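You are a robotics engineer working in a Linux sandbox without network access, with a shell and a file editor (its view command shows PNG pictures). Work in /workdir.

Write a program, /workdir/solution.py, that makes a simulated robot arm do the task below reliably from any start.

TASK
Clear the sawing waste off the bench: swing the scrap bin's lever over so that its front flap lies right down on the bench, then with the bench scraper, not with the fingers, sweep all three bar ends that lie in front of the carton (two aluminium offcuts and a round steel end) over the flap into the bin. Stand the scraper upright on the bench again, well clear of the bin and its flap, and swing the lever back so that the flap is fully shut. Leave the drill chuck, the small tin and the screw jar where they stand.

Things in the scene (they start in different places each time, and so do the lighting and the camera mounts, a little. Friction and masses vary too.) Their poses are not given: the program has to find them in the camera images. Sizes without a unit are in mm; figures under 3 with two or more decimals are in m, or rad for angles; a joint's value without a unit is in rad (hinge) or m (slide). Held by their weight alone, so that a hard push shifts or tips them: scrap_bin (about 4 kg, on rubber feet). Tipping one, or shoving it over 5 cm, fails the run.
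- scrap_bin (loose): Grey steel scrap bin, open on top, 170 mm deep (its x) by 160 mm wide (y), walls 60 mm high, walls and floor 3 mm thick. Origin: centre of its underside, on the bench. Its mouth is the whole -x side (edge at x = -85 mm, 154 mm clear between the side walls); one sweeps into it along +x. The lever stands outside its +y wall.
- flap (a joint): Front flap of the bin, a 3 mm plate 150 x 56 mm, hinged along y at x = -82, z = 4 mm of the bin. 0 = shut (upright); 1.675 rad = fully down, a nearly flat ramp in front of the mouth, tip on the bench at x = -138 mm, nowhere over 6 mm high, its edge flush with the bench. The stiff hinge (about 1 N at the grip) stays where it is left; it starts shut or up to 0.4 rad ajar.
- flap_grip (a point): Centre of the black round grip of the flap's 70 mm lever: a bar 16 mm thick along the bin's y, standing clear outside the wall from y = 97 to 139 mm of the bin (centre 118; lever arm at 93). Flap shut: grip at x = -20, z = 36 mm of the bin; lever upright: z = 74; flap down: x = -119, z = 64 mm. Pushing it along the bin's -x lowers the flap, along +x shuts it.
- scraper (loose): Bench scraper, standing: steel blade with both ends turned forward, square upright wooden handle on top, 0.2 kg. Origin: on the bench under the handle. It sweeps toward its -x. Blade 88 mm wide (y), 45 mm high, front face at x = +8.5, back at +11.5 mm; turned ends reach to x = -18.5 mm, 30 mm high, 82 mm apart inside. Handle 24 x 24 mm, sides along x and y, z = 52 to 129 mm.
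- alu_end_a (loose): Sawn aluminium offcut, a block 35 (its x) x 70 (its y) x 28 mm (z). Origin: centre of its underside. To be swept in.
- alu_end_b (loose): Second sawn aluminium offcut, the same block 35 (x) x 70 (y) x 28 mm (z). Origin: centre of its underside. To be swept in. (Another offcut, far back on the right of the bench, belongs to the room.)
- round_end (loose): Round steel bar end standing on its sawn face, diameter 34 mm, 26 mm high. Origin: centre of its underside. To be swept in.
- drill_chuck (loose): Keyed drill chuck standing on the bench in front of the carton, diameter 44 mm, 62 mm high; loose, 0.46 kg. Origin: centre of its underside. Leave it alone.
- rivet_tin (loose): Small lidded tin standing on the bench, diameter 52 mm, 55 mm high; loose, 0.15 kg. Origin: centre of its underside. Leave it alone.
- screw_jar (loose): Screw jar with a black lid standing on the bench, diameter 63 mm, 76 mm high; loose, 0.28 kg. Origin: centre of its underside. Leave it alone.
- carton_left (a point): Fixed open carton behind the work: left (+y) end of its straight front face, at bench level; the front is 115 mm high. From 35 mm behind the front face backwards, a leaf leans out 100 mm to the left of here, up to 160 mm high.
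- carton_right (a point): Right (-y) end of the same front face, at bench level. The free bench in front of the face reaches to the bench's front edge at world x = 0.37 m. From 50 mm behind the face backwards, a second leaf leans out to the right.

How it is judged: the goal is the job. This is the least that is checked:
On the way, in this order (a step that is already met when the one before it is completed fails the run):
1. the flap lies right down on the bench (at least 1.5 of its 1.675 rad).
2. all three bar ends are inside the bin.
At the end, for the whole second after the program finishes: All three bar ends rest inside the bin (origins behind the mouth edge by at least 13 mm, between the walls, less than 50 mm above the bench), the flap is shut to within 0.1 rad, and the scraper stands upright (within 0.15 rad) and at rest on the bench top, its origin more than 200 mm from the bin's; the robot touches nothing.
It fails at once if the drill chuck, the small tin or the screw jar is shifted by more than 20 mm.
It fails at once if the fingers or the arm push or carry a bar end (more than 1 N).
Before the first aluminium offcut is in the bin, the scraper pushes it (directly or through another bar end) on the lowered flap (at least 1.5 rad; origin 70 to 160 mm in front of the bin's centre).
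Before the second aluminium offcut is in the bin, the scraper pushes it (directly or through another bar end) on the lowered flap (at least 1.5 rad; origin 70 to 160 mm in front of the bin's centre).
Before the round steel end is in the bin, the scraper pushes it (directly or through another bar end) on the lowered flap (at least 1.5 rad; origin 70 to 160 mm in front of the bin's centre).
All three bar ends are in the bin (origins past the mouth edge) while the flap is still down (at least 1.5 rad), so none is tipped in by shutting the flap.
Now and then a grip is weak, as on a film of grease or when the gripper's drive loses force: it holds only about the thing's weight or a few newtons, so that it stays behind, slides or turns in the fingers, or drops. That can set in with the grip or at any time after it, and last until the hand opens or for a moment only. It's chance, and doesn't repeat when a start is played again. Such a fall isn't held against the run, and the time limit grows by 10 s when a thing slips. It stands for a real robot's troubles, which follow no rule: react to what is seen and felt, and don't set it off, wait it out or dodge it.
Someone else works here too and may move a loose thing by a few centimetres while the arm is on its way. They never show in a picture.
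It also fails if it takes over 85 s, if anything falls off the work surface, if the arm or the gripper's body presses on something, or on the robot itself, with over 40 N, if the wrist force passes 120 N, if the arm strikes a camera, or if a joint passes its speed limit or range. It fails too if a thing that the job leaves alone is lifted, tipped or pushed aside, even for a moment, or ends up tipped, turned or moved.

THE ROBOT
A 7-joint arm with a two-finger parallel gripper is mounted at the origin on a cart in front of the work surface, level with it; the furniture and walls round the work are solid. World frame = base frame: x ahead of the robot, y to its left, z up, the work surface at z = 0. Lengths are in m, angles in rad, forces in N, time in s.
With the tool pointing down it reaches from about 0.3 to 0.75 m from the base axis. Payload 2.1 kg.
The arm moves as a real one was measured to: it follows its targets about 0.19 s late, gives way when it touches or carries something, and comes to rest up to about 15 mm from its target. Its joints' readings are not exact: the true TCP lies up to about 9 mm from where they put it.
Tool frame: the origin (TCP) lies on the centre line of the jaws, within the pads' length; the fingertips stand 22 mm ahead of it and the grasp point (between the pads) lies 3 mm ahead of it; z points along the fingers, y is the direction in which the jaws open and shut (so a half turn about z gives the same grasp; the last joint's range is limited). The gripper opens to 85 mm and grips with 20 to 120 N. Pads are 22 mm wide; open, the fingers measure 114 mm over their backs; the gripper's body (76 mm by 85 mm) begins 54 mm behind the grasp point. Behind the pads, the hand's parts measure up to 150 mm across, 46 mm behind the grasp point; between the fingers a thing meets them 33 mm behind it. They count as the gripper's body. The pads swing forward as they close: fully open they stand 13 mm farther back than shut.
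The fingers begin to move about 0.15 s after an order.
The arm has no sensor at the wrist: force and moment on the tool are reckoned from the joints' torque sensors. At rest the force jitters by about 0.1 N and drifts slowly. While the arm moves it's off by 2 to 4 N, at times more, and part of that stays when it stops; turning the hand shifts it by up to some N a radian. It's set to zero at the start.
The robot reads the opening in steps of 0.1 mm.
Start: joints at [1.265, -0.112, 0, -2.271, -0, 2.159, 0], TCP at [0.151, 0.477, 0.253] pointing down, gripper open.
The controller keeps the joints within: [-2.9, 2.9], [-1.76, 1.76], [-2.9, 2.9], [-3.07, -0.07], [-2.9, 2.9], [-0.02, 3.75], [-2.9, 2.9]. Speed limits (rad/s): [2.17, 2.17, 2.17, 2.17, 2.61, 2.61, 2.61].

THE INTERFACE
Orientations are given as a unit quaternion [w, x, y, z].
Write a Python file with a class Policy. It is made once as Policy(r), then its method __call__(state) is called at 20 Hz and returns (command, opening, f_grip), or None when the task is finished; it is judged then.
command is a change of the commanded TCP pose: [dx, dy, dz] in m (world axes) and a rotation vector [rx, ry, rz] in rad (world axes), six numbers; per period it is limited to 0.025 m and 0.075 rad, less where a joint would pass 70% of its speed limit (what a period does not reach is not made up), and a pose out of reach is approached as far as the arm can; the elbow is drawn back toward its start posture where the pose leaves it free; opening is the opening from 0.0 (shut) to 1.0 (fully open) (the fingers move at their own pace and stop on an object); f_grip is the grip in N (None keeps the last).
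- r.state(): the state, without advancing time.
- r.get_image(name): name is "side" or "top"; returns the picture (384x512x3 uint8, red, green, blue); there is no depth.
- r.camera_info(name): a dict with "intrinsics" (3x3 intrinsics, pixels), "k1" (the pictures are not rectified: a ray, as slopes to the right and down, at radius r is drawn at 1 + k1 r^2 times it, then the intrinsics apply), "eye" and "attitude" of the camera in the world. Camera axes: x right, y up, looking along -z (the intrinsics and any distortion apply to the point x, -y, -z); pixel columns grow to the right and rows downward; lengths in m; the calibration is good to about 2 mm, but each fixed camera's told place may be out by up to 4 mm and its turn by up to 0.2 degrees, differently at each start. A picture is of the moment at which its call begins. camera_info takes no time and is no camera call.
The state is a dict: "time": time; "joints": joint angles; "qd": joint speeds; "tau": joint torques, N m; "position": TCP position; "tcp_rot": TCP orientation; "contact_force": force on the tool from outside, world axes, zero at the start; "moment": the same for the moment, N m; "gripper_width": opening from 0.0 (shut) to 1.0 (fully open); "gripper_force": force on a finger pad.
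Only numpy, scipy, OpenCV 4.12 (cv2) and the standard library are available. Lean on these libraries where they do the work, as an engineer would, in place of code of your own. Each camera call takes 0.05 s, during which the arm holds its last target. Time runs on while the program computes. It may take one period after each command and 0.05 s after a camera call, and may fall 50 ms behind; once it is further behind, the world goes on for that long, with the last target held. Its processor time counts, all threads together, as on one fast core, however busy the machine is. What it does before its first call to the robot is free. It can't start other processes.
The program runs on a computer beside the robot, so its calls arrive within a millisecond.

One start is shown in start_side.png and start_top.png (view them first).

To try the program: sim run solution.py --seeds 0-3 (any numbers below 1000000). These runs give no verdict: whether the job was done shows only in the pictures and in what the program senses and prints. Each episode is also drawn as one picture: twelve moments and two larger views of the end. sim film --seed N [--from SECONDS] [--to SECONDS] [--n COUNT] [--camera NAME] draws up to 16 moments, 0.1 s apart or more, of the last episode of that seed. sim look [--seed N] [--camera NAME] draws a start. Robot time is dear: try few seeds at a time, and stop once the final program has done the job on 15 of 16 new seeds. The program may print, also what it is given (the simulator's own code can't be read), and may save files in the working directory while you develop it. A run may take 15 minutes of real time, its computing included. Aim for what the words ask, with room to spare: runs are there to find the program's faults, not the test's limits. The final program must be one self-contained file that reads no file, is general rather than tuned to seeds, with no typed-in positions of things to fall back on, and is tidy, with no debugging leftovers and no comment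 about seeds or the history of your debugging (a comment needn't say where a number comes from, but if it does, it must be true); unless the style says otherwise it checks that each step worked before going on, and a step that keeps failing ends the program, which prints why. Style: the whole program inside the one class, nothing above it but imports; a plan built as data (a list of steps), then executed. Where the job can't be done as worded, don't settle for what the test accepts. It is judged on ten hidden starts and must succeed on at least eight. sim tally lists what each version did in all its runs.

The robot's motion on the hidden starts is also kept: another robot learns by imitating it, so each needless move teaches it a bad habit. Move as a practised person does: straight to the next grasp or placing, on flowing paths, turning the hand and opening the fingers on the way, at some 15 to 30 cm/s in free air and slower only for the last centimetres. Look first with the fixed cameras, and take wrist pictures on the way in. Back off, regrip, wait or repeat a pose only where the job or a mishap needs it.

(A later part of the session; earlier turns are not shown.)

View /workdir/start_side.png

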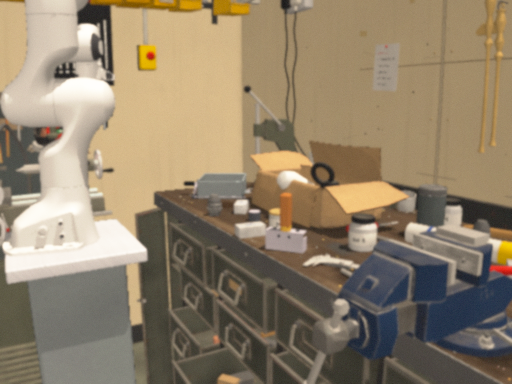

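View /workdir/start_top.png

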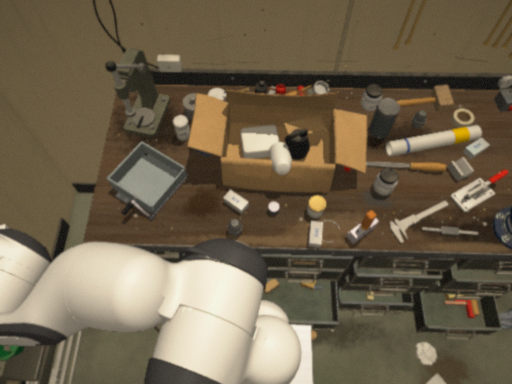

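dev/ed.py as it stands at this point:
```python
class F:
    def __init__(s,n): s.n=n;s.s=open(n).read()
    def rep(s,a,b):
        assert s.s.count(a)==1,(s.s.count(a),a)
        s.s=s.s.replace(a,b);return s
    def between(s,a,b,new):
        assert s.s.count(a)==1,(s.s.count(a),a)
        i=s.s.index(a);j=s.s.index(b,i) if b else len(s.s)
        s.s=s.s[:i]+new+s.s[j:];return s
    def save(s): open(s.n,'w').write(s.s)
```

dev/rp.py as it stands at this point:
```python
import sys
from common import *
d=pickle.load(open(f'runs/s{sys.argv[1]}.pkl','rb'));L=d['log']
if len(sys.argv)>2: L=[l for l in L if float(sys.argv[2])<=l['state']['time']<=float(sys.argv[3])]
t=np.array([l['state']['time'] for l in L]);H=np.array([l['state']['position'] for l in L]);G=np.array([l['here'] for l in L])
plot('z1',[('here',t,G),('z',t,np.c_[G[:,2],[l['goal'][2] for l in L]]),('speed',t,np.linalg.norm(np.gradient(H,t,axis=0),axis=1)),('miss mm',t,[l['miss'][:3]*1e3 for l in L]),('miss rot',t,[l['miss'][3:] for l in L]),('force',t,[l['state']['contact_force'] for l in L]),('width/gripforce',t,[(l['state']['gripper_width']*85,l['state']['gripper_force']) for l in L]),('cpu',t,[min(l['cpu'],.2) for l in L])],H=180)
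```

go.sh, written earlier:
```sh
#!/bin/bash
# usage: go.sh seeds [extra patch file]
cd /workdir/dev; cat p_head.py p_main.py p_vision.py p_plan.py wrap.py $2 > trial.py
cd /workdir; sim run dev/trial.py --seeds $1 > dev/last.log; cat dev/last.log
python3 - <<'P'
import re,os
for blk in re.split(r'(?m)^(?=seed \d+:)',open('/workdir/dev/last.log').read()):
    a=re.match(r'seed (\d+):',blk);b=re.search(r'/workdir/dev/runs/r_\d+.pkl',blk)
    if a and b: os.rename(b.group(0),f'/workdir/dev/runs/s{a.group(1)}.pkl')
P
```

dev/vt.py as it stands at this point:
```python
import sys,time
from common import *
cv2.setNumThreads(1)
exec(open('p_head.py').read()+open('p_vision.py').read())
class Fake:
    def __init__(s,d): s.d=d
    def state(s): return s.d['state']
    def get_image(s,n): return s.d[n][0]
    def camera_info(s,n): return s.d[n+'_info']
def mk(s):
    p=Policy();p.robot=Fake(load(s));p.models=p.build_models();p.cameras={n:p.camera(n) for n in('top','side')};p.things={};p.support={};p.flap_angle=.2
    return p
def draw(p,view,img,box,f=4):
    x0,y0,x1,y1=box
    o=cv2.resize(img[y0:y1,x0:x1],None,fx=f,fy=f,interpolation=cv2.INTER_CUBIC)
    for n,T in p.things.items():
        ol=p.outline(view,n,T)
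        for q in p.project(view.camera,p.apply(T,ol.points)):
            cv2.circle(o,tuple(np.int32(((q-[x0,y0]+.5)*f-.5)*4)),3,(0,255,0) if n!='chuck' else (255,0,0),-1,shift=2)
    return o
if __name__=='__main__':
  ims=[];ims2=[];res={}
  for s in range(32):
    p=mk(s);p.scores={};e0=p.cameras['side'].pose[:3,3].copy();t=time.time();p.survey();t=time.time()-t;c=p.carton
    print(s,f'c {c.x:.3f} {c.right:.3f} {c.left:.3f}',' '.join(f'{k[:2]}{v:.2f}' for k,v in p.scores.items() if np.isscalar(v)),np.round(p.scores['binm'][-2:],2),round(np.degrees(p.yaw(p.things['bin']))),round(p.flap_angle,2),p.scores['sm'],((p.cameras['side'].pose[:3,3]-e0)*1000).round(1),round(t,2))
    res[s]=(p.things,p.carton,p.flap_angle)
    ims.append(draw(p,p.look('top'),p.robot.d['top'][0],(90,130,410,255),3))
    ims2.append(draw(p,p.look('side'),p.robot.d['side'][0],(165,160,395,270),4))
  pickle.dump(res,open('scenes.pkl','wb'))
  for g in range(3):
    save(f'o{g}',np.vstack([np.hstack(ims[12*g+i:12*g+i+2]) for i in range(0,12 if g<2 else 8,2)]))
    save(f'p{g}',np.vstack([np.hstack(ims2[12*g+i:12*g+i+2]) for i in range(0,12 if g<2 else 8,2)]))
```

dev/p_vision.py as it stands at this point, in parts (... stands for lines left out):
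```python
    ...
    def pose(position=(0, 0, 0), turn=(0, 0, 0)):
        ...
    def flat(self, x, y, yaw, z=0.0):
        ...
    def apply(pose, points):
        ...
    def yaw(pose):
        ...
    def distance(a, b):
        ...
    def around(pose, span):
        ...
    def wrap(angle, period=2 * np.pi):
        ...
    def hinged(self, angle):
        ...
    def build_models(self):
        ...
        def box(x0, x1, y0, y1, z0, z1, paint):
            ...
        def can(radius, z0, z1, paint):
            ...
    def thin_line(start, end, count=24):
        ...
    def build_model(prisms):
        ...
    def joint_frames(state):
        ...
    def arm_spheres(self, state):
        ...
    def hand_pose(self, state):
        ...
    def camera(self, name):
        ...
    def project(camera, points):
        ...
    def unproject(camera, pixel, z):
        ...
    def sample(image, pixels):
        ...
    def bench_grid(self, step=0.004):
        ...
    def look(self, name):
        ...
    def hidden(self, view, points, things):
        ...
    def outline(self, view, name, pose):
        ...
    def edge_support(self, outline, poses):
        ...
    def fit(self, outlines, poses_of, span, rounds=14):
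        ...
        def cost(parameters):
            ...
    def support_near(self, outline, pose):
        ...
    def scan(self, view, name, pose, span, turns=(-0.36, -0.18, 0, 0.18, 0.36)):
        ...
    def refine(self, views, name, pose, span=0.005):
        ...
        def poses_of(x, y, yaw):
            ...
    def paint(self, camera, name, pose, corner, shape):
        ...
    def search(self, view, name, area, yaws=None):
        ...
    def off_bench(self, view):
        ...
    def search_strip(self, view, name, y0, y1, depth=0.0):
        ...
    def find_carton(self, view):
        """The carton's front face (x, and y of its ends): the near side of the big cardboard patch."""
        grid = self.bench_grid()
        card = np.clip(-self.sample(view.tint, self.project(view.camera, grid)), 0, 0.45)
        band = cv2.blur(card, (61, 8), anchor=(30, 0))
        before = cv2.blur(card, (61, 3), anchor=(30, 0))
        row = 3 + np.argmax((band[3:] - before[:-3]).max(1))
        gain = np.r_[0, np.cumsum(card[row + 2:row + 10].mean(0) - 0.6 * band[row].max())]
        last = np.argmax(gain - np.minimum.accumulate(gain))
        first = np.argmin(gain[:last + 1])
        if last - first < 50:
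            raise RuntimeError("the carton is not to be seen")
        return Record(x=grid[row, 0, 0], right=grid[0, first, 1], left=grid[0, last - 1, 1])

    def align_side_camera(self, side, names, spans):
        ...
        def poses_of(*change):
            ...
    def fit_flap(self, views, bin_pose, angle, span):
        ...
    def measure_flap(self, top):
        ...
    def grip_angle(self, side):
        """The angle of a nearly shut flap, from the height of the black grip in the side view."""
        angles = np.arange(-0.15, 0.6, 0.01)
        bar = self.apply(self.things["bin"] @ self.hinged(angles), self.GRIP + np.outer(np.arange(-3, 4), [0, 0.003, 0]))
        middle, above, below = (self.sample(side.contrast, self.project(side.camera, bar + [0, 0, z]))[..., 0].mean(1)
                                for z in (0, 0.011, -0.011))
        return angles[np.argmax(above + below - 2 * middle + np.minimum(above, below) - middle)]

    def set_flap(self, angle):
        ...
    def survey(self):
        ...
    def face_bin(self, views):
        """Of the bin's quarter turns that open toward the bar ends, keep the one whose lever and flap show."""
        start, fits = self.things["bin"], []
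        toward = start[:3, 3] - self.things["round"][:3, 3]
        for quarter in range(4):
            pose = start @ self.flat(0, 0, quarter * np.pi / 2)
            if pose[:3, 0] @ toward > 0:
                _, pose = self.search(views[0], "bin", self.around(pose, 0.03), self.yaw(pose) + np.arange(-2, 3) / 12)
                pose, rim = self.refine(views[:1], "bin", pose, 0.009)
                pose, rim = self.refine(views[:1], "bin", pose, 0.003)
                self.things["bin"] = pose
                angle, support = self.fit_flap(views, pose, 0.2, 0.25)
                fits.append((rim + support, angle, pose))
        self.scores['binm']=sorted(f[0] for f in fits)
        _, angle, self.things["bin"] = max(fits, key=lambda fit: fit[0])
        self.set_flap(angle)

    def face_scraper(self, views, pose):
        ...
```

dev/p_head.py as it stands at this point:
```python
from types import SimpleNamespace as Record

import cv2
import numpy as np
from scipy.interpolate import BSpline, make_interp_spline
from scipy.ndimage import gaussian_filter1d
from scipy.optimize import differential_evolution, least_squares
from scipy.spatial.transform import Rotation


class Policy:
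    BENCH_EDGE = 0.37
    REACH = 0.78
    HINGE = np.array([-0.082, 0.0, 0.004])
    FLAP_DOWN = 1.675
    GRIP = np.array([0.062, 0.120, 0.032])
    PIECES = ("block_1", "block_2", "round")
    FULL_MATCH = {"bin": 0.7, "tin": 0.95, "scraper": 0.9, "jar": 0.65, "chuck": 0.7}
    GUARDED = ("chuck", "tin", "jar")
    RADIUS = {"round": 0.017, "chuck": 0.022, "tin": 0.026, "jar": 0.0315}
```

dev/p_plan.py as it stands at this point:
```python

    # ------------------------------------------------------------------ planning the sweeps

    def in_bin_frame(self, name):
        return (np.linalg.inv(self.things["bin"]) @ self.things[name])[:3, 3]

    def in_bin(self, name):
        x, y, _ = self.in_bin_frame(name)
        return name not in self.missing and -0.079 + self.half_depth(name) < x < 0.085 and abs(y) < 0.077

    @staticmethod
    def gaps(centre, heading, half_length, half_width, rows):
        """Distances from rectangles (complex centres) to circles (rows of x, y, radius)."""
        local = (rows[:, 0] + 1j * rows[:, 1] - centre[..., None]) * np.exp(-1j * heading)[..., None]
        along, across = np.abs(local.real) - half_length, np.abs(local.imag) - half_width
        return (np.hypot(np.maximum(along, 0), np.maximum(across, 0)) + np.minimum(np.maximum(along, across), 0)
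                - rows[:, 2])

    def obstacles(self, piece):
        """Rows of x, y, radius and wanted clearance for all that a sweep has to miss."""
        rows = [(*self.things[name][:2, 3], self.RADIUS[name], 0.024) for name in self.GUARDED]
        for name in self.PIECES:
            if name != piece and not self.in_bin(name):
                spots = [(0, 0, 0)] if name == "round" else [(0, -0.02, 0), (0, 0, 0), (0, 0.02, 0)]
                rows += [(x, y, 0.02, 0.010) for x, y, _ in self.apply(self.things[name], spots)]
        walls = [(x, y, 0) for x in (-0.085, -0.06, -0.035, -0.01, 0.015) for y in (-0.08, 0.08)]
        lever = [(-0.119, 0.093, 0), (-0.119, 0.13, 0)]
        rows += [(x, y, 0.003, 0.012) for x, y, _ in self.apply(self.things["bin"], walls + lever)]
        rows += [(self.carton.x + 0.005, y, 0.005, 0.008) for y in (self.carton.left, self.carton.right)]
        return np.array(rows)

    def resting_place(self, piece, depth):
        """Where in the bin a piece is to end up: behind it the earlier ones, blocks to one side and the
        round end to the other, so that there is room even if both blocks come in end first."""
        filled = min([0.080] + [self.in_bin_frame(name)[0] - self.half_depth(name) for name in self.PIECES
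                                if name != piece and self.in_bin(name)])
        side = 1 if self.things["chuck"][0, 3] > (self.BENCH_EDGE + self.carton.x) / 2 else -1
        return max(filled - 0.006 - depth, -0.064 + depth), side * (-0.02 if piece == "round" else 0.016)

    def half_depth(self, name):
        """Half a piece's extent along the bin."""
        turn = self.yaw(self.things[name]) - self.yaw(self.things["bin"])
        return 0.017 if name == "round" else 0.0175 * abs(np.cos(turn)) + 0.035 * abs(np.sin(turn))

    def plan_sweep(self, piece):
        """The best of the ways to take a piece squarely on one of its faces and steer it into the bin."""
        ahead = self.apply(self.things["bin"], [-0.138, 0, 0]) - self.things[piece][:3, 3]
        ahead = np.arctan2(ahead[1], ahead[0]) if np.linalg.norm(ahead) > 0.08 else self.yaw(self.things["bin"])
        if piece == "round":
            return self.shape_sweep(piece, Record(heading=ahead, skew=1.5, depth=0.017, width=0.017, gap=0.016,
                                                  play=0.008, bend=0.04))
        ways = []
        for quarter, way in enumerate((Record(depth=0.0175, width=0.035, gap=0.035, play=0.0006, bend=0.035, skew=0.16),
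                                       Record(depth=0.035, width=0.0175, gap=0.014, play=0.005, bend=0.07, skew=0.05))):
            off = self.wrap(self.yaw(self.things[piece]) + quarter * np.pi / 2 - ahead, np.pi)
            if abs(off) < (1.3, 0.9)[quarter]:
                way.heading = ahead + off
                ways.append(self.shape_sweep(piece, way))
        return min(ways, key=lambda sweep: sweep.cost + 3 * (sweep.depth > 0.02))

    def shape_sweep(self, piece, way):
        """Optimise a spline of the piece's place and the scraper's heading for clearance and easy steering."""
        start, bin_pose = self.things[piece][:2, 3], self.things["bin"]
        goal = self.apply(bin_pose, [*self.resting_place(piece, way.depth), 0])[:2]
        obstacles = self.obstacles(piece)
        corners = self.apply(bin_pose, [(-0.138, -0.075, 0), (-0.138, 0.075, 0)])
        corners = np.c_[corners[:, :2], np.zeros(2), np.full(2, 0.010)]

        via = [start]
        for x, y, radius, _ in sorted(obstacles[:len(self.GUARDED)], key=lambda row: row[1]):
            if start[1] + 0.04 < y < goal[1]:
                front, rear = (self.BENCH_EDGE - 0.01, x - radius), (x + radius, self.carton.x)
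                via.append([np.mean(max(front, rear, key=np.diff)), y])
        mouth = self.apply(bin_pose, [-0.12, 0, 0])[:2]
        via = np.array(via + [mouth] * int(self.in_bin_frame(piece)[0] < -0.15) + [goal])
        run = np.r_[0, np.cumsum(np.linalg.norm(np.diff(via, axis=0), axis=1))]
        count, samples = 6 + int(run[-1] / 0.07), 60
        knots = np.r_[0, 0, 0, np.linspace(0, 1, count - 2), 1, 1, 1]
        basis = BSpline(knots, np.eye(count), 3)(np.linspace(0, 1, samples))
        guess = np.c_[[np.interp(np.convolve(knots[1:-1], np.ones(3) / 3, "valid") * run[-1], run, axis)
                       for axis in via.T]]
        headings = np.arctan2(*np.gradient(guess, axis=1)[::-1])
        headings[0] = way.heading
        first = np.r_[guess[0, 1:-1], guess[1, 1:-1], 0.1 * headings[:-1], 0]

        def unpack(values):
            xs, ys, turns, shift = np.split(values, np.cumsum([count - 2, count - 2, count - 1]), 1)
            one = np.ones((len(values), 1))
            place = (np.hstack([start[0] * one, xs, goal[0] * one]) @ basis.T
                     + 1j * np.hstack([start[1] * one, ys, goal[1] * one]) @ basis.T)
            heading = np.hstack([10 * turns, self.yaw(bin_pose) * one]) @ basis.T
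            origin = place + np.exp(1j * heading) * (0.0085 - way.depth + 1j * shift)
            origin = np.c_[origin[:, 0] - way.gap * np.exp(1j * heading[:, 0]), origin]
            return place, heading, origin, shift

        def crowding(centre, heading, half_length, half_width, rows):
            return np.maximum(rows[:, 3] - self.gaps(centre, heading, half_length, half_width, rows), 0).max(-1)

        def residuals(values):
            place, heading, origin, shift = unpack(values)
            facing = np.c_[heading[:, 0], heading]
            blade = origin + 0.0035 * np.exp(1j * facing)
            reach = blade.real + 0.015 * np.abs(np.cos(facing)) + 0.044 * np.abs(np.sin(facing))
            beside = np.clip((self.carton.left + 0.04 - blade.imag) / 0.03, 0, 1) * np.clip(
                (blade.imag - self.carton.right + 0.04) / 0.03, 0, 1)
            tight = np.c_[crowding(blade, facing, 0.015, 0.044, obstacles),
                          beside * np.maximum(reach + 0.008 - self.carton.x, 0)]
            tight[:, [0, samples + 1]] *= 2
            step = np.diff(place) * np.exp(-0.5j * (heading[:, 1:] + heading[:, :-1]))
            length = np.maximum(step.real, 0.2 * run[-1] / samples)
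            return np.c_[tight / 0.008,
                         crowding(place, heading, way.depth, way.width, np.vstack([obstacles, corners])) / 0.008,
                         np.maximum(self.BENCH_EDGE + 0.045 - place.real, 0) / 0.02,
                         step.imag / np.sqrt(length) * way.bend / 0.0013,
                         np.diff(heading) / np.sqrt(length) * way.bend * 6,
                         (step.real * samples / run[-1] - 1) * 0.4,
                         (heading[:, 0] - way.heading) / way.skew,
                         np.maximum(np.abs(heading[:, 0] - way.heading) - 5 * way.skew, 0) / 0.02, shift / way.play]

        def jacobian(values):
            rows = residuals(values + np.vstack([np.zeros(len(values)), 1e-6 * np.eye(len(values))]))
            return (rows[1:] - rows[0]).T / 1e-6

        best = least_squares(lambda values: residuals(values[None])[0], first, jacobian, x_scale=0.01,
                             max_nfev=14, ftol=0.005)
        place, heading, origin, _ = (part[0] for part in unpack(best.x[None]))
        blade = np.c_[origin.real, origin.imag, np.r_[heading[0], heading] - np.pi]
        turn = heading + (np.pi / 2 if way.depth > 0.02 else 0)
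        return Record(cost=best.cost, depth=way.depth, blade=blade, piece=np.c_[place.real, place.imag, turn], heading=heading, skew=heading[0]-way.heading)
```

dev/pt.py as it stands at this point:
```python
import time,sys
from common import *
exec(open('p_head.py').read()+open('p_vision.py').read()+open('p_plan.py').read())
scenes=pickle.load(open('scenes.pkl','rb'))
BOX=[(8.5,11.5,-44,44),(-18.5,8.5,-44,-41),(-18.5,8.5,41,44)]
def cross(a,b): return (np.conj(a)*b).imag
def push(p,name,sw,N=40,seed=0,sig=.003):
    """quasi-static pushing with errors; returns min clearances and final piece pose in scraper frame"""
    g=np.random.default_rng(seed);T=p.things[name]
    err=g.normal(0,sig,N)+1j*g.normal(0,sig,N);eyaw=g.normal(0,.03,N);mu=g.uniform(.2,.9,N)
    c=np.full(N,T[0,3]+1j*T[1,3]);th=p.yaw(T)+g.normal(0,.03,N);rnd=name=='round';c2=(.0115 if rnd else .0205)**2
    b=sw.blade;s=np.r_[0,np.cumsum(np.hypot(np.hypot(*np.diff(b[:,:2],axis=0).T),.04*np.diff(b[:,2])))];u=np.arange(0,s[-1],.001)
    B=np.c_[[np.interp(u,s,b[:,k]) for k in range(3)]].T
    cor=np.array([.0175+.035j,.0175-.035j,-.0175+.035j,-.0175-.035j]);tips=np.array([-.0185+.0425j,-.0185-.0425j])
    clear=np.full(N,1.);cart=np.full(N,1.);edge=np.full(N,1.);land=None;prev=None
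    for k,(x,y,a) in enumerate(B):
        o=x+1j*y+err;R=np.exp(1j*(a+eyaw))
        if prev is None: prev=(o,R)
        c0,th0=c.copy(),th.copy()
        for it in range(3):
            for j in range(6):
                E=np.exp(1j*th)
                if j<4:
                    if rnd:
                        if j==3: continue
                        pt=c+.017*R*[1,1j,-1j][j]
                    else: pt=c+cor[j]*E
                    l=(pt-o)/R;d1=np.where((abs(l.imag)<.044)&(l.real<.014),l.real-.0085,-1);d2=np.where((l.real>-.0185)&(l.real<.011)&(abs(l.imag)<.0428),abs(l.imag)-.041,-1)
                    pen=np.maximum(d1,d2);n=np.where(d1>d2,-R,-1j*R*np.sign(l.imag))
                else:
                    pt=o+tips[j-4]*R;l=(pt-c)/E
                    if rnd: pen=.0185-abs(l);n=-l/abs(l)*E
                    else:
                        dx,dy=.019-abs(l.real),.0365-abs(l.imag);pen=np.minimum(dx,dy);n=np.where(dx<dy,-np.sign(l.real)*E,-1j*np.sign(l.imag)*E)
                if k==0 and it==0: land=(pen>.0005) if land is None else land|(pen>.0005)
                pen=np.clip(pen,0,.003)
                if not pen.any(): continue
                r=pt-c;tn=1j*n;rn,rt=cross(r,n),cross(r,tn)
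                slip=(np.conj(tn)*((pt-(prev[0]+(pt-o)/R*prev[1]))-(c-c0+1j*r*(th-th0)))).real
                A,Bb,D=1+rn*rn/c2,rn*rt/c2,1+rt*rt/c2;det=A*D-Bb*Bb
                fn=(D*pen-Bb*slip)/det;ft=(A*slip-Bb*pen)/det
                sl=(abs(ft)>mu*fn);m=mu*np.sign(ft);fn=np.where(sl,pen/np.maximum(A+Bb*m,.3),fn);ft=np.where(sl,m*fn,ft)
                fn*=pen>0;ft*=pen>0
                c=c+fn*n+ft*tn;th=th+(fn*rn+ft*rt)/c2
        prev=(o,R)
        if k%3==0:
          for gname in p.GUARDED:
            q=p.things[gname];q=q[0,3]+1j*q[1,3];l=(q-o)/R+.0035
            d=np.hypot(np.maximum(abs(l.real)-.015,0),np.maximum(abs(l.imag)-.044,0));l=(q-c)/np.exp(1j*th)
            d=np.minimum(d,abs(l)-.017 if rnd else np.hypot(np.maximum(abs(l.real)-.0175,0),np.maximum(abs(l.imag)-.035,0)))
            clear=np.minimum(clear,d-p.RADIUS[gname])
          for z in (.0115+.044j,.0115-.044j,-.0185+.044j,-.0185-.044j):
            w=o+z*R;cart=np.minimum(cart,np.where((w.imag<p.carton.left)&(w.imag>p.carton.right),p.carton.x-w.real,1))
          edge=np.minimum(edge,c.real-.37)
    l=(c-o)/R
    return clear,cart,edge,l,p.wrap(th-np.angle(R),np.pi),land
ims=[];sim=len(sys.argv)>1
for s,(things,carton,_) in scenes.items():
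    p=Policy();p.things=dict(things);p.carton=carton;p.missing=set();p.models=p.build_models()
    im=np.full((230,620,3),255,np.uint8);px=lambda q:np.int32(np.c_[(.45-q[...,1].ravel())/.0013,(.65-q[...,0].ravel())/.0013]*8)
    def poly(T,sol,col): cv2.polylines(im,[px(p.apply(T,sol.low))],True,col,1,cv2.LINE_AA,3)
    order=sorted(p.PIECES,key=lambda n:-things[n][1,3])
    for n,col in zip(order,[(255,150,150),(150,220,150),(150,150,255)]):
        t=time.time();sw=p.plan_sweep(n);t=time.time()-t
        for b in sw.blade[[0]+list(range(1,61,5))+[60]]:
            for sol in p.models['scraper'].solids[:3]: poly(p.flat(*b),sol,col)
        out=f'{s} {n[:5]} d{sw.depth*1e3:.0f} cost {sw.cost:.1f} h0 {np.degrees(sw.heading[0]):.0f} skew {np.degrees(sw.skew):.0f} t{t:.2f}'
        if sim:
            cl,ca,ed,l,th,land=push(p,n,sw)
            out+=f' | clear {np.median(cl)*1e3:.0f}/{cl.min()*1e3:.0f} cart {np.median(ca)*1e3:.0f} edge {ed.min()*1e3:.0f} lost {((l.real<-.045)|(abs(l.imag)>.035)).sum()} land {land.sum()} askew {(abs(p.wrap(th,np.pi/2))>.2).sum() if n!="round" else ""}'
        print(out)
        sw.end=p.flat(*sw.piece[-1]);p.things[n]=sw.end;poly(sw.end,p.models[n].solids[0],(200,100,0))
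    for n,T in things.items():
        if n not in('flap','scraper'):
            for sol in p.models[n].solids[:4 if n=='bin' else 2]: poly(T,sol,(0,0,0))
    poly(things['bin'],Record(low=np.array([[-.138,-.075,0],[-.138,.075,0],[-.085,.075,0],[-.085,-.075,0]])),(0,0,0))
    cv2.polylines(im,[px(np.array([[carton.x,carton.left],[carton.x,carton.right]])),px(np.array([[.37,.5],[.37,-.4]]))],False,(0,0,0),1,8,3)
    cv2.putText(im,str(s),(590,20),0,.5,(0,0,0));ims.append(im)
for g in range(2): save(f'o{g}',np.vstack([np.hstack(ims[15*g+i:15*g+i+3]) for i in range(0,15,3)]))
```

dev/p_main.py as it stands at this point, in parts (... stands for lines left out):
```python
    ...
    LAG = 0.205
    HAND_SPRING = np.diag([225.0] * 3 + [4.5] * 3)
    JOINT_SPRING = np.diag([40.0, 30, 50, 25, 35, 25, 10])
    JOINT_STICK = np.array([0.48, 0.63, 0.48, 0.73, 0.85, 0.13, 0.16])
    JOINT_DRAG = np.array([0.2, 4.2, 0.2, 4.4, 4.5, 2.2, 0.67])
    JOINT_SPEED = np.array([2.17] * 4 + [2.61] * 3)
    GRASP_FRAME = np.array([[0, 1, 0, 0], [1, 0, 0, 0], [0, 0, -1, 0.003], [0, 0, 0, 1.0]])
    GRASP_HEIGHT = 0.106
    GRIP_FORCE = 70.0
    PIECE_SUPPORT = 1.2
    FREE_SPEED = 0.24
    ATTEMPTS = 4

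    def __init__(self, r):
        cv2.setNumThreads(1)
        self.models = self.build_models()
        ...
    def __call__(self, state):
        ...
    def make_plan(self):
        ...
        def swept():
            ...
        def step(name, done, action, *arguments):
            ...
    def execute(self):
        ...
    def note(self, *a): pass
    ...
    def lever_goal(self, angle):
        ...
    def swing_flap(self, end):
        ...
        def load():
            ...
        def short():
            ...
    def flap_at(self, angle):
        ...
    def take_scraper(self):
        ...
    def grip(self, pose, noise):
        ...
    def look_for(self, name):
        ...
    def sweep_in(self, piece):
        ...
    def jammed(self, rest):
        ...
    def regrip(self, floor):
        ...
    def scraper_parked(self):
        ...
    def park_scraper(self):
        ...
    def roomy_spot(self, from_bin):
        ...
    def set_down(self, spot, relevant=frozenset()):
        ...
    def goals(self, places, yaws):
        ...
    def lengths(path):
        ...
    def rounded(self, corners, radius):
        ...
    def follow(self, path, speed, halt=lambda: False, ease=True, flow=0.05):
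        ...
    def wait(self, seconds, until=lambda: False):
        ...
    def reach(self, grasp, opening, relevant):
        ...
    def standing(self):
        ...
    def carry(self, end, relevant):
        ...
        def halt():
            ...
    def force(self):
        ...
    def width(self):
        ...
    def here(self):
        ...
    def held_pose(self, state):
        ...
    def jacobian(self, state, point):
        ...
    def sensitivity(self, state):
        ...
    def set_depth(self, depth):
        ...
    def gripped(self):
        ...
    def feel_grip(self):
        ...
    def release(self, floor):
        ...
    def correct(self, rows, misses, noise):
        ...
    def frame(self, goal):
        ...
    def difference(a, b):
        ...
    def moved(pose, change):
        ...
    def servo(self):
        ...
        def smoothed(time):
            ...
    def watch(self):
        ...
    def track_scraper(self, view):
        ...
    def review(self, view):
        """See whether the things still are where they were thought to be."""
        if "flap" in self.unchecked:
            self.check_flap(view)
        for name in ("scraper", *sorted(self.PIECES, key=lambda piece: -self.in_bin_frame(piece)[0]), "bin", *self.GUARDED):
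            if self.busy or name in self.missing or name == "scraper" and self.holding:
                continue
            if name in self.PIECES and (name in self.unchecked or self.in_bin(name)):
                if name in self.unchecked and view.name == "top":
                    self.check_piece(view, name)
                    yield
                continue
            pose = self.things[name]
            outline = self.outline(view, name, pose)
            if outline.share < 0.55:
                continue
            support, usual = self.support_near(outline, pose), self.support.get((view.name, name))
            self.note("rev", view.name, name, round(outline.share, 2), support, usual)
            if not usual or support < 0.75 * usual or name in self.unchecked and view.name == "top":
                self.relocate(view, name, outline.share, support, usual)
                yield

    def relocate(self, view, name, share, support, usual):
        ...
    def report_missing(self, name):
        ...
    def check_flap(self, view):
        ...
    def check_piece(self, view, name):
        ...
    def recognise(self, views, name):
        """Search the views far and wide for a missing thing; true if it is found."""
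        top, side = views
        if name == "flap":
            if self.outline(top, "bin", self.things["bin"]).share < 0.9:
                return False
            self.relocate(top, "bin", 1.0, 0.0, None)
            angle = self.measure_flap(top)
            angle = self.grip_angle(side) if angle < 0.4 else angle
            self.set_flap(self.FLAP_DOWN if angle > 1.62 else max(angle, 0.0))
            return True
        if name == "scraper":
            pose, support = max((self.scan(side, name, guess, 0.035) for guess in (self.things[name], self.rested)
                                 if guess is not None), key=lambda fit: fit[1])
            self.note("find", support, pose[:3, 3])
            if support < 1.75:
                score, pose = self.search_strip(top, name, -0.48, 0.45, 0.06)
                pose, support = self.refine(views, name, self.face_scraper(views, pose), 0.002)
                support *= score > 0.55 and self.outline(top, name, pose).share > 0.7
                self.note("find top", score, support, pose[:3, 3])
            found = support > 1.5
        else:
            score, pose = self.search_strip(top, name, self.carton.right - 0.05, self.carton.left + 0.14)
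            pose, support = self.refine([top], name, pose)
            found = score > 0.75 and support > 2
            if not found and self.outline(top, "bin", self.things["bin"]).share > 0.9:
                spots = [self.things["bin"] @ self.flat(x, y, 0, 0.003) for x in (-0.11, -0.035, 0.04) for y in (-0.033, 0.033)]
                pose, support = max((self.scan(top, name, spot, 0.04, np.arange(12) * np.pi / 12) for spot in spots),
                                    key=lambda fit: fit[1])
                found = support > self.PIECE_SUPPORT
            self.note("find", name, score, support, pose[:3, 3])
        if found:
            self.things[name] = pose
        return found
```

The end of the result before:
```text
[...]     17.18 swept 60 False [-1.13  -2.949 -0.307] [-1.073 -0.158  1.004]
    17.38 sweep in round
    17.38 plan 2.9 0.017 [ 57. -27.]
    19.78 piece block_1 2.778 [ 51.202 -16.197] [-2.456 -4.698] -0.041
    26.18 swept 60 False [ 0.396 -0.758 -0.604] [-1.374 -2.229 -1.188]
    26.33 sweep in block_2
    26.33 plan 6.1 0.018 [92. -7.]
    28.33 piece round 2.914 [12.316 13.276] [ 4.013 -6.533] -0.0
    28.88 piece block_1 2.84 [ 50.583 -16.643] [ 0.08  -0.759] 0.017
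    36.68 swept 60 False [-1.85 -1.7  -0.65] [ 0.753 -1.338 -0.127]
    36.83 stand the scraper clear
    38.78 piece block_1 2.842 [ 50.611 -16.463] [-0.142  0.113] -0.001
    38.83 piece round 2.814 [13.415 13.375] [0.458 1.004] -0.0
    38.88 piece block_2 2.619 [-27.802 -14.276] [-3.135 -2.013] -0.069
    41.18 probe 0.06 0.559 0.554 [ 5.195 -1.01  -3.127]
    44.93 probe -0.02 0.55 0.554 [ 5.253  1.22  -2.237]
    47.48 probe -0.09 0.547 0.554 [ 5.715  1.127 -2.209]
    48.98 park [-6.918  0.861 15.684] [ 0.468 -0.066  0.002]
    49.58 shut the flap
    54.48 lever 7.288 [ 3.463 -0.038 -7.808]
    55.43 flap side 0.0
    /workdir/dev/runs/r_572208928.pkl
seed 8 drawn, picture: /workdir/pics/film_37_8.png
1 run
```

```bash
cd /workdir/dev; python3 - <<'E'
from ed import F
f=F('p_vision.py')
f.rep('''        return Record(x=grid[row, 0, 0], right=grid[0, first, 1], left=grid[0, last - 1, 1])''','''        near = cv2.blur(card, (5, 1))[row - 6:row + 10, first:last]
        rows = row - 3 + np.argmax(near[3:-1] + near[4:] - near[2:-2] - near[1:-3], 0)
        slope, x = theilslopes(grid[rows, 0, 0] - 0.002, grid[0, first:last, 1], method="joint")[:2]
        right, left = grid[0, [first, last - 1], 1]
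        return Record(x=x + slope * (left + right) / 2, line=(slope, x), right=right, left=left)''')
f.rep('''"""The carton's front face (x, and y of its ends)''','''"""The carton's front face (its line, x at its middle, y of its ends)''')
f.rep('''                angle, support = self.fit_flap(views, pose, 0.2, 0.25)
                fits.append((rim + support, angle, pose))''','''                fits.append((rim + self.fit_flap(views, pose, 0.2, 0.25)[1], pose))''')
f.rep('''        _, angle, self.things["bin"] = max(fits, key=lambda fit: fit[0])
        self.set_flap(angle)''','''        self.things["bin"] = max(fits, key=lambda fit: fit[0])[1]
        self.set_flap(np.clip(self.grip_angle(views[1]), 0, 0.45))''').rep("np.arange(-0.15, 0.6, 0.01)","np.arange(-0.15, 0.7, 0.01)")
f.save()
F('p_head.py').rep("import Rotation\n","import Rotation\nfrom scipy.stats import theilslopes\n").save()
f=F('p_plan.py')
f.rep("np.maximum(reach + 0.008 - self.carton.x, 0)","np.maximum(reach + 0.008 - np.polyval(self.carton.line, blade.imag), 0)")
f.rep("rows += [(self.carton.x + 0.005, y, 0.005, 0.008) for y in (self.carton.left, self.carton.right)]","rows += [(np.polyval(self.carton.line, y) + 0.005, y, 0.005, 0.008)\n                 for y in (self.carton.left, self.carton.right)]")
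f.save()
F('pt.py').rep("p.carton.x-w.real","np.polyval(p.carton.line,w.imag)-w.real").save()
f=F('p_main.py')
f.rep("PIECE_SUPPORT = 1.2","PIECE_SUPPORT = 1.6").rep("if angle < 0.4 else","if angle < 0.7 else")
f.save()
F('vt.py').rep("{c.left:.3f}'","{c.left:.3f} {c.line[0]:.3f}'").save()
E
export OMP_NUM_THREADS=1; python3 vt.py | awk '{printf "%s %s %s | ", $1,$3,$6}'; echo; python3 pt.py 1 | awk '{split($13,a,"/"); if (a[2]<7 || $15<0 || $19>0 || $21>0) print}'; python3 rp.py 8 0 38
```

View /workdir/pics/z1.png

```text
0 0.559 0.031 | 1 0.553 0.016 | 2 0.560 0.000 | 3 0.558 0.019 | 4 0.548 0.000 | 5 0.552 0.000 | 6 0.561 0.029 | 7 0.556 0.000 | 8 0.557 0.016 | 9 0.562 0.018 | 10 0.555 0.029 | 11 0.550 0.016 | 12 0.558 0.022 | 13 0.561 0.042 | 14 0.555 0.026 | 15 0.557 0.048 | 16 0.552 0.000 | 17 0.554 0.024 | 18 0.555 0.019 | 19 0.557 0.026 | 20 0.556 0.026 | 21 0.563 0.042 | 22 0.555 0.015 | 23 0.559 0.040 | 24 0.551 0.019 | 25 0.552 0.024 | 26 0.553 0.020 | 27 0.558 0.018 | 28 0.556 0.000 | 29 0.548 0.000 | 30 0.551 0.036 | 31 0.560 0.000 | 
0 block d18 cost 6.3 h0 88 skew 4 t0.03 | clear 10/6 cart 4 edge 34 lost 0 land 0 askew 0
4 block d35 cost 13.4 h0 131 skew -2 t0.06 | clear 12/6 cart -2 edge 93 lost 0 land 0 askew 0
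5 block d18 cost 19.0 h0 81 skew 41 t0.04 | clear 9/3 cart 1 edge 108 lost 0 land 0 askew 36
5 round d17 cost 7.4 h0 85 skew -6 t0.04 | clear 12/6 cart 1 edge 117 lost 0 land 0 askew 
17 block d18 cost 4.8 h0 100 skew -7 t0.03 | clear 8/2 cart 16 edge 36 lost 0 land 0 askew 1
18 block d18 cost 9.5 h0 104 skew -27 t0.05 | clear 12/6 cart 83 edge 32 lost 0 land 0 askew 24
28 block d35 cost 17.4 h0 118 skew -5 t0.04 | clear 12/6 cart -6 edge 118 lost 0 land 0 askew 0
29 block d35 cost 18.5 h0 117 skew -6 t0.04 | clear 13/6 cart -6 edge 104 lost 0 land 0 askew 0
```

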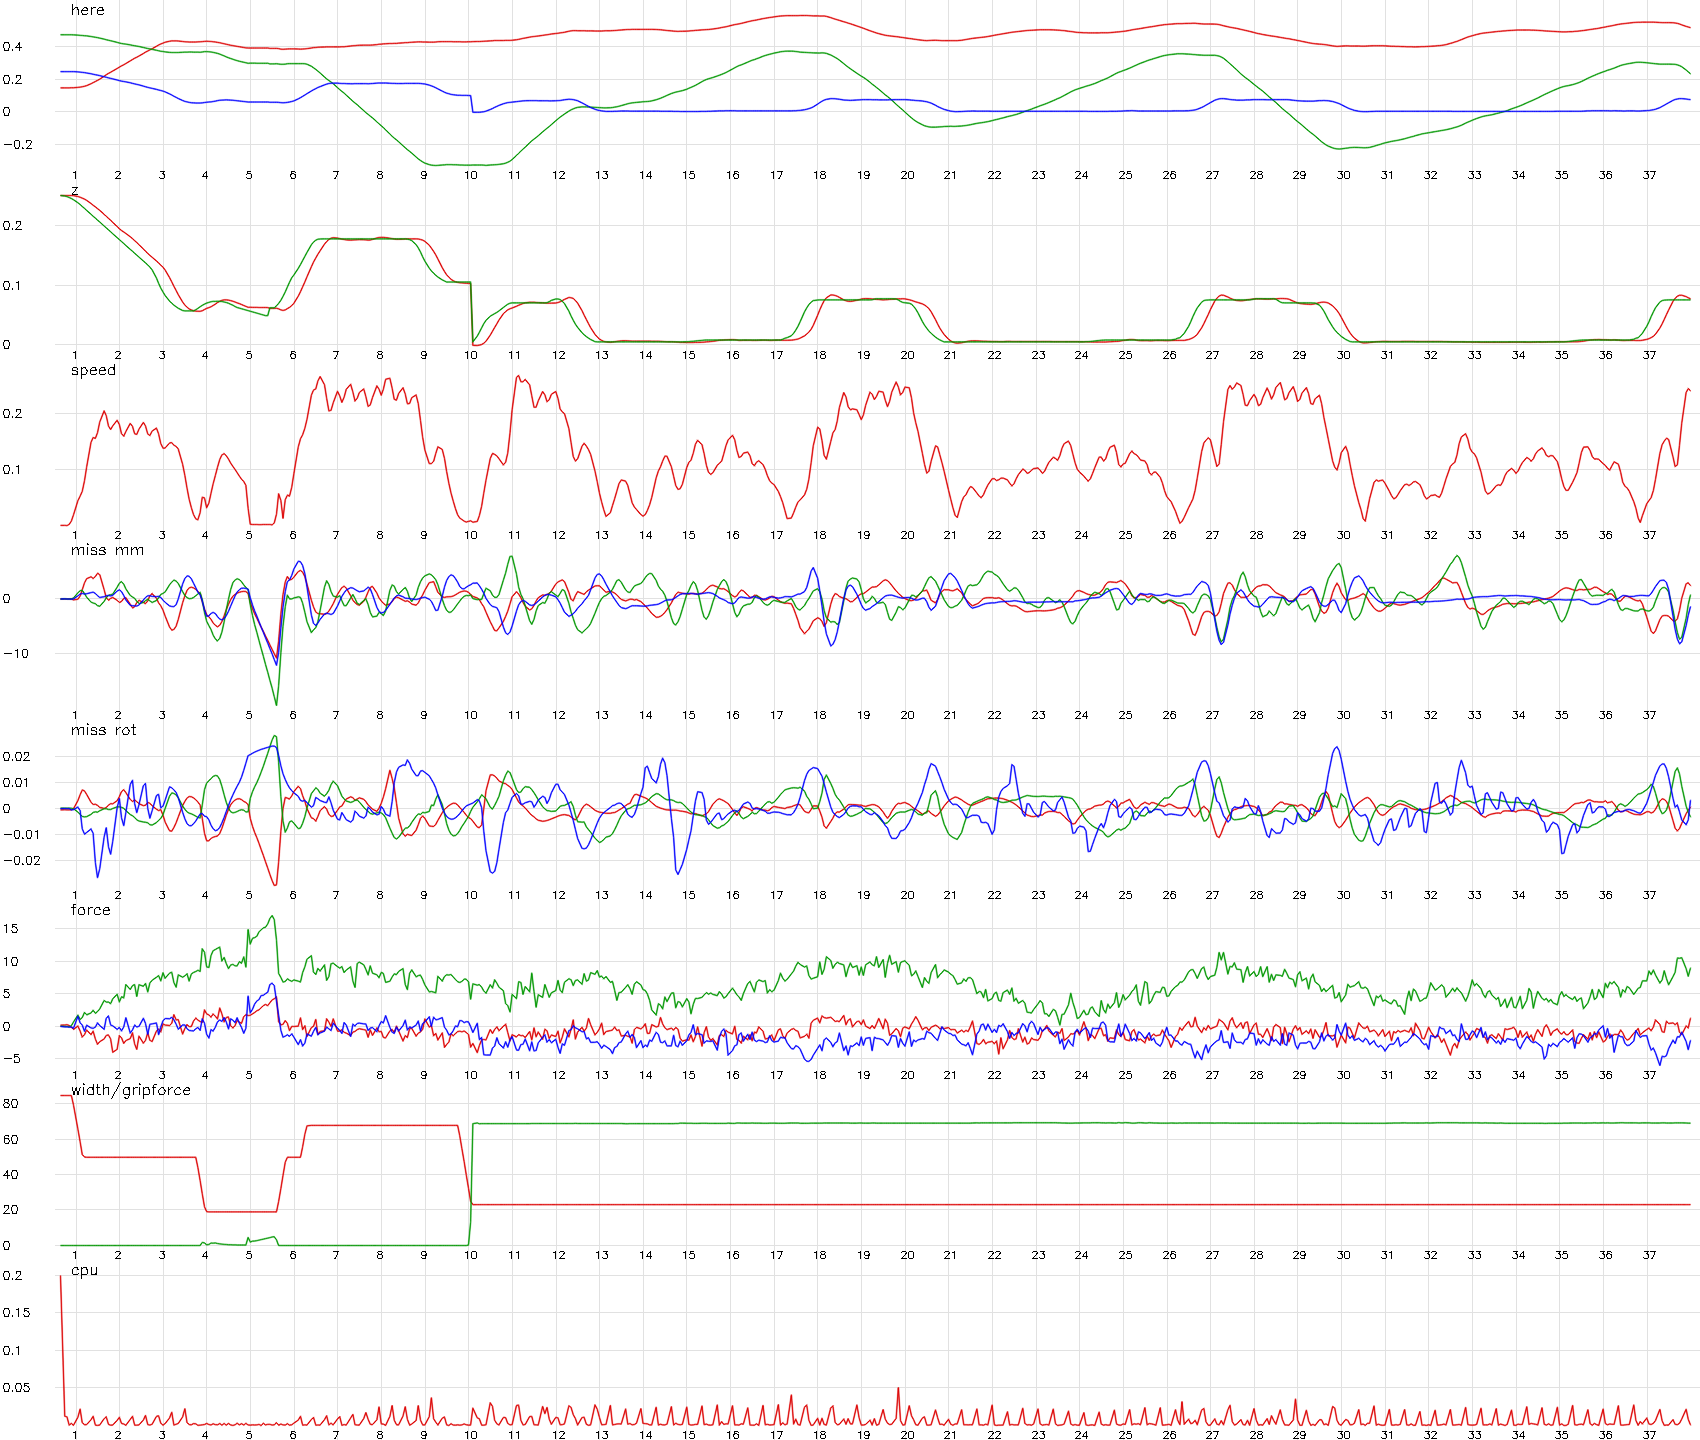

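```bash
cd /workdir/dev; python3 - <<'E'
from ed import F
f=F('p_vision.py')
f.rep('''        slope, x = theilslopes(grid[rows, 0, 0] - 0.002, grid[0, first:last, 1], method="joint")[:2]
''','''        foot = np.c_[grid[0, first:last, 1], grid[rows, 0, 0] - 0.002] * 1000
        along_y, along_x, y, x = cv2.fitLine(np.float32(foot), cv2.DIST_HUBER, 3, 0.01, 0.001).ravel()
        slope = along_x / along_y
        x = (x - slope * y) / 1000
''').save()
F('p_head.py').rep("from scipy.stats import theilslopes\n","").save()
f=F('p_plan.py')
f.rep('''            tight[:, [0, samples + 1]] *= 2
''','''            tight += 2 * np.maximum(tight - np.repeat([0.011, 0.007], samples + 1), 0)
            tight[:, [0, samples + 1]] *= 2
''').rep("play=0.005, bend=0.07, skew=0.05","play=0.006, bend=0.07, skew=0.06").rep("gap=0.014","gap=0.013").rep("max_nfev=14","max_nfev=18")
f.save()
f=F('p_main.py')
f.rep('''            if not usual or support < 0.75 * usual or name in self.unchecked and view.name == "top":
''','''            if not usual or support < 0.75 * usual or name in self.unchecked and view.name == "top":
''')
f.save()
E
export OMP_NUM_THREADS=1; python3 vt.py | awk '{printf "%s %s %s | ", $1,$3,$6}'; echo; python3 pt.py 1 | awk '{split($13,a,"/"); if (a[2]<7 || $15<1 || $19>0 || $21>0) print}';  ./go.sh 4,5,28,29
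```

```text
0 0.559 0.033 | 1 0.553 0.022 | 2 0.561 0.021 | 3 0.558 0.026 | 4 0.549 0.009 | 5 0.554 0.028 | 6 0.561 0.031 | 7 0.558 0.020 | 8 0.557 0.029 | 9 0.562 0.021 | 10 0.556 0.039 | 11 0.551 0.019 | 12 0.558 0.030 | 13 0.560 0.035 | 14 0.555 0.030 | 15 0.557 0.047 | 16 0.554 0.010 | 17 0.554 0.028 | 18 0.555 0.023 | 19 0.557 0.031 | 20 0.556 0.038 | 21 0.563 0.046 | 22 0.555 0.022 | 23 0.559 0.042 | 24 0.552 0.036 | 25 0.552 0.030 | 26 0.553 0.028 | 27 0.558 0.021 | 28 0.556 0.014 | 29 0.550 0.017 | 30 0.552 0.043 | 31 0.560 0.002 | 
0 block d18 cost 7.5 h0 90 skew 6 t0.04 | clear 11/6 cart 4 edge 34 lost 0 land 0 askew 0
4 block d35 cost 13.6 h0 127 skew -6 t0.06 | clear 13/2 cart 1 edge 89 lost 0 land 0 askew 1
5 block d18 cost 14.6 h0 80 skew 40 t0.07 | clear 12/6 cart 6 edge 116 lost 0 land 0 askew 36
17 block d18 cost 7.3 h0 98 skew -9 t0.03 | clear 9/2 cart 17 edge 36 lost 0 land 0 askew 1
seed 4: ran (47.32 s, 0.47 s of it while the program computed)
  peaks (forces smoothed over 0.04 s; joint_speed as a share of its limit): {'wrist_N': 11.84, 'joint_speed': 0.45}
  printed:
    0.62 lower the flap
    5.47 lever 7.422 [7.92  0.469 2.605]
    6.02 take the scraper
    7.92 flap top 1.675
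    10.57 closed 0.023 68.39 [ 0.426  0.167 -1.81 ]
    10.57 sweep in block_1
    10.57 plan 6.6 0.035 [71.  4.]
    18.12 swept 60 False [-0.218 -0.884 -0.42 ] [ 0.799 -1.482 -0.088]
    18.27 sweep in round
    18.27 plan 2.1 0.017 [ 74. -15.]
    20.82 piece block_1 2.665 [33.329 -9.662] [-8.501  0.25 ] -0.063
    26.32 swept 60 False [-0.648 -2.183 -0.842] [ 1.127 -1.622 -2.702]
    26.47 sweep in block_2
    26.47 plan 13.6 0.035 [127.  -6.]
    28.97 piece block_1 2.636 [33.096 -9.671] [-0.154 -0.176] 0.003
    29.02 piece round 2.44 [-24.07   14.658] [ 0.384 -7.355] 0.0
    36.07 swept 60 False [-1.931  2.31  -1.099] [ 4.536  3.084 -4.151]
    36.22 stand the scraper clear
    38.17 piece block_1 2.492 [ 39.124 -12.746] [6.38  2.256] -0.011
    38.22 piece round 1.796 [-22.853  30.018] [-10.302  11.457] -0.0
    38.77 piece block_2 1.688 [-8.111 -8.029] [ 8.6   20.638] -0.214
    39.22 park [-4.269  1.015  9.946] [ 0.467 -0.018  0.002]
    39.77 shut the flap
    41.17 parked 1.006 2.532 [ 0.947 -1.521] -0.033
    44.57 lever 7.857 [ 3.977 -0.814 -8.168]
    45.82 flap side -0.01
    /workdir/dev/runs/r_4016370856.pkl
seed 5: ran (49.13 s, 0.57 s of it while the program computed)
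  peaks (forces smoothed over 0.04 s; joint_speed as a share of its limit): {'wrist_N': 12.8, 'joint_speed': 0.37}
  printed:
    0.67 lower the flap
    5.92 lever 7.104 [5.313 0.219 1.686]
    6.47 take the scraper
    8.37 flap top 1.705
    11.12 closed 0.023 67.972 [ 0.173  0.14  -1.644]
    11.12 sweep in block_1
    11.12 plan 14.6 0.018 [80. 40.]
    19.52 swept 60 False [ -5.58  -11.11   -1.583] [-1.73  -6.445 -0.688]
    19.73 sweep in round
    19.73 plan 1.8 0.017 [84. -7.]
    22.12 piece block_1 2.947 [ 53.552 -19.955] [ 1.184 -4.789] -0.301
    27.98 swept 60 False [-1.09  -2.737 -0.505] [-0.309 -1.516 -1.649]
    28.12 sweep in block_2
    28.12 plan 2.7 0.018 [73.  7.]
    30.62 piece block_1 2.942 [ 53.364 -20.016] [-0.072 -0.184] 0.008
    30.68 piece round 2.381 [11.101 20.003] [-3.113 -3.783] 0.0
    37.77 swept 60 False [-2.099 -2.133 -0.891] [-0.664 -1.57  -1.386]
    37.92 stand the scraper clear
    39.83 piece block_1 2.98 [ 53.592 -20.163] [0.258 0.083] 0.003
    39.88 piece round 2.919 [-30.434   7.246] [-16.52  -40.187] 0.0
    40.42 piece block_2 1.924 [-28.363 -32.56 ] [ 10.34  -13.499] -0.013
    41.02 park [-2.449 -1.615  9.086] [ 0.477 -0.018  0.002]
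    41.62 shut the flap
    46.38 lever 7.11 [ 3.898 -0.694 -8.454]
    47.33 parked 1.165 2.544 [ 0.935 -2.062] 0.034
    47.62 flap side 0.0
    /workdir/dev/runs/r_3455011003.pkl
seed 28: ran (49.73 s, 0.83 s of it while the program computed)
  peaks (forces smoothed over 0.04 s; joint_speed as a share of its limit): {'wrist_N': 8.52, 'joint_speed': 0.54}
  printed:
    0.68 lower the flap
    2.77 reloc top chuck 1.473 None 1.519 True [ 1.304 -1.189] -0.0
    5.83 lever 7.314 [-1.756  1.212 -2.501]
    6.38 take the scraper
    8.28 flap top 1.72
    10.93 closed 0.023 68.308 [ 0.835 -0.715 -2.226]
    10.93 sweep in block_1
    10.93 plan 20.5 0.035 [114. -10.]
    18.07 swept 60 False [-0.672 -1.906 -0.393] [-3.173 -0.097  1.083]
    18.23 sweep in round
    18.23 plan 2.3 0.017 [ 49. -34.]
    20.57 piece block_1 1.456 [33.671 12.394] [-24.079  15.963] 0.759
    20.57 missing block_1
    20.62 sweep in block_1
    21.27 find block_1 0.653 2.141 [0.595 0.38  0.003]
    21.27 sweep in round
    21.27 plan 2.3 0.017 [ 49. -34.]
    28.27 swept 60 False [-2.679 -2.735 -0.118] [-0.98  -2.086  0.555]
    28.43 sweep in block_2
    28.43 plan 6.0 0.018 [80.  4.]
    30.38 piece block_1 2.194 [35.932  8.46 ] [ 0.065 -0.076] -0.012
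    30.43 piece round 2.469 [-23.442  12.46 ] [ 2.912 -7.824] -0.0
    38.88 swept 60 False [-3.46  -1.956  0.035] [-3.252 -3.816  2.074]
    39.08 stand the scraper clear
    40.88 piece block_1 2.162 [36.92   8.075] [0.964 0.44 ] 0.062
    40.92 piece round 2.194 [-12.306  11.841] [8.203 7.556] 0.0
    41.48 piece block_2 2.248 [-50.707  -4.782] [-10.978   4.799] -0.084
    42.08 park [-7.215  1.936 14.461] [ 0.476 -0.018  0.003]
    42.67 shut the flap
    47.27 lever 7.081 [-0.334 -1.417 -4.363]
    48.23 flap side 0.01
    /workdir/dev/runs/r_2305038018.pkl
seed 29: ran (49.28 s, 0.53 s of it while the program computed)
  peaks (forces smoothed over 0.04 s; joint_speed as a share of its limit): {'wrist_N': 12.41, 'joint_speed': 0.35}
  printed:
    0.68 lower the flap
    5.78 lever 7.105 [ 5.45  -0.144  2.309]
    6.33 take the scraper
    8.23 flap top 1.69
    10.88 closed 0.023 68.766 [-0.316 -0.277 -2.427]
    10.88 sweep in block_1
    10.88 plan 16.6 0.035 [114.  -9.]
    18.43 swept 60 False [-3.314 -0.598 -0.505] [-3.293 -4.7   -0.578]
    18.58 sweep in round
    18.58 plan 0.7 0.017 [ 74. -17.]
    21.13 piece block_1 1.639 [ 36.212 -15.868] [-1.874 -2.069] -0.055
    26.68 swept 60 False [-1.111 -2.462 -0.482] [-0.86  -3.     0.577]
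    26.88 sweep in block_2
    26.88 plan 12.2 0.018 [51.  9.]
    29.28 piece block_1 1.804 [ 36.654 -15.394] [-0.085  0.643] -0.014
    29.33 piece round 2.459 [-21.596  14.092] [ 2.912 -5.758] 0.0
    38.18 swept 60 False [-3.434  0.728 -0.606] [-0.707 -0.202  0.857]
    38.33 stand the scraper clear
    40.23 piece block_1 1.641 [ 36.489 -16.306] [ 0.599 -0.707] 0.04
    40.28 piece round 2.398 [-12.183  14.942] [5.325 7.808] -0.0
    40.33 piece block_2 1.658 [-49.143 -14.005] [-3.22  -0.774] -0.064
    41.23 park [-5.634 -2.443 11.1  ] [ 0.467 -0.008  0.002]
    41.78 shut the flap
    43.23 parked 1.088 2.646 [4.431 3.382] 0.2
    46.53 lever 7.093 [ 3.949  0.199 -9.051]
    47.78 flap side 0.02
    /workdir/dev/runs/r_1019446564.pkl
seed 4 drawn, picture: /workdir/pics/film_41_4.png
seed 5 drawn, picture: /workdir/pics/film_41_5.png
seed 28 drawn, picture: /workdir/pics/film_41_28.png
seed 29 drawn, picture: /workdir/pics/film_41_29.png
4 run
```

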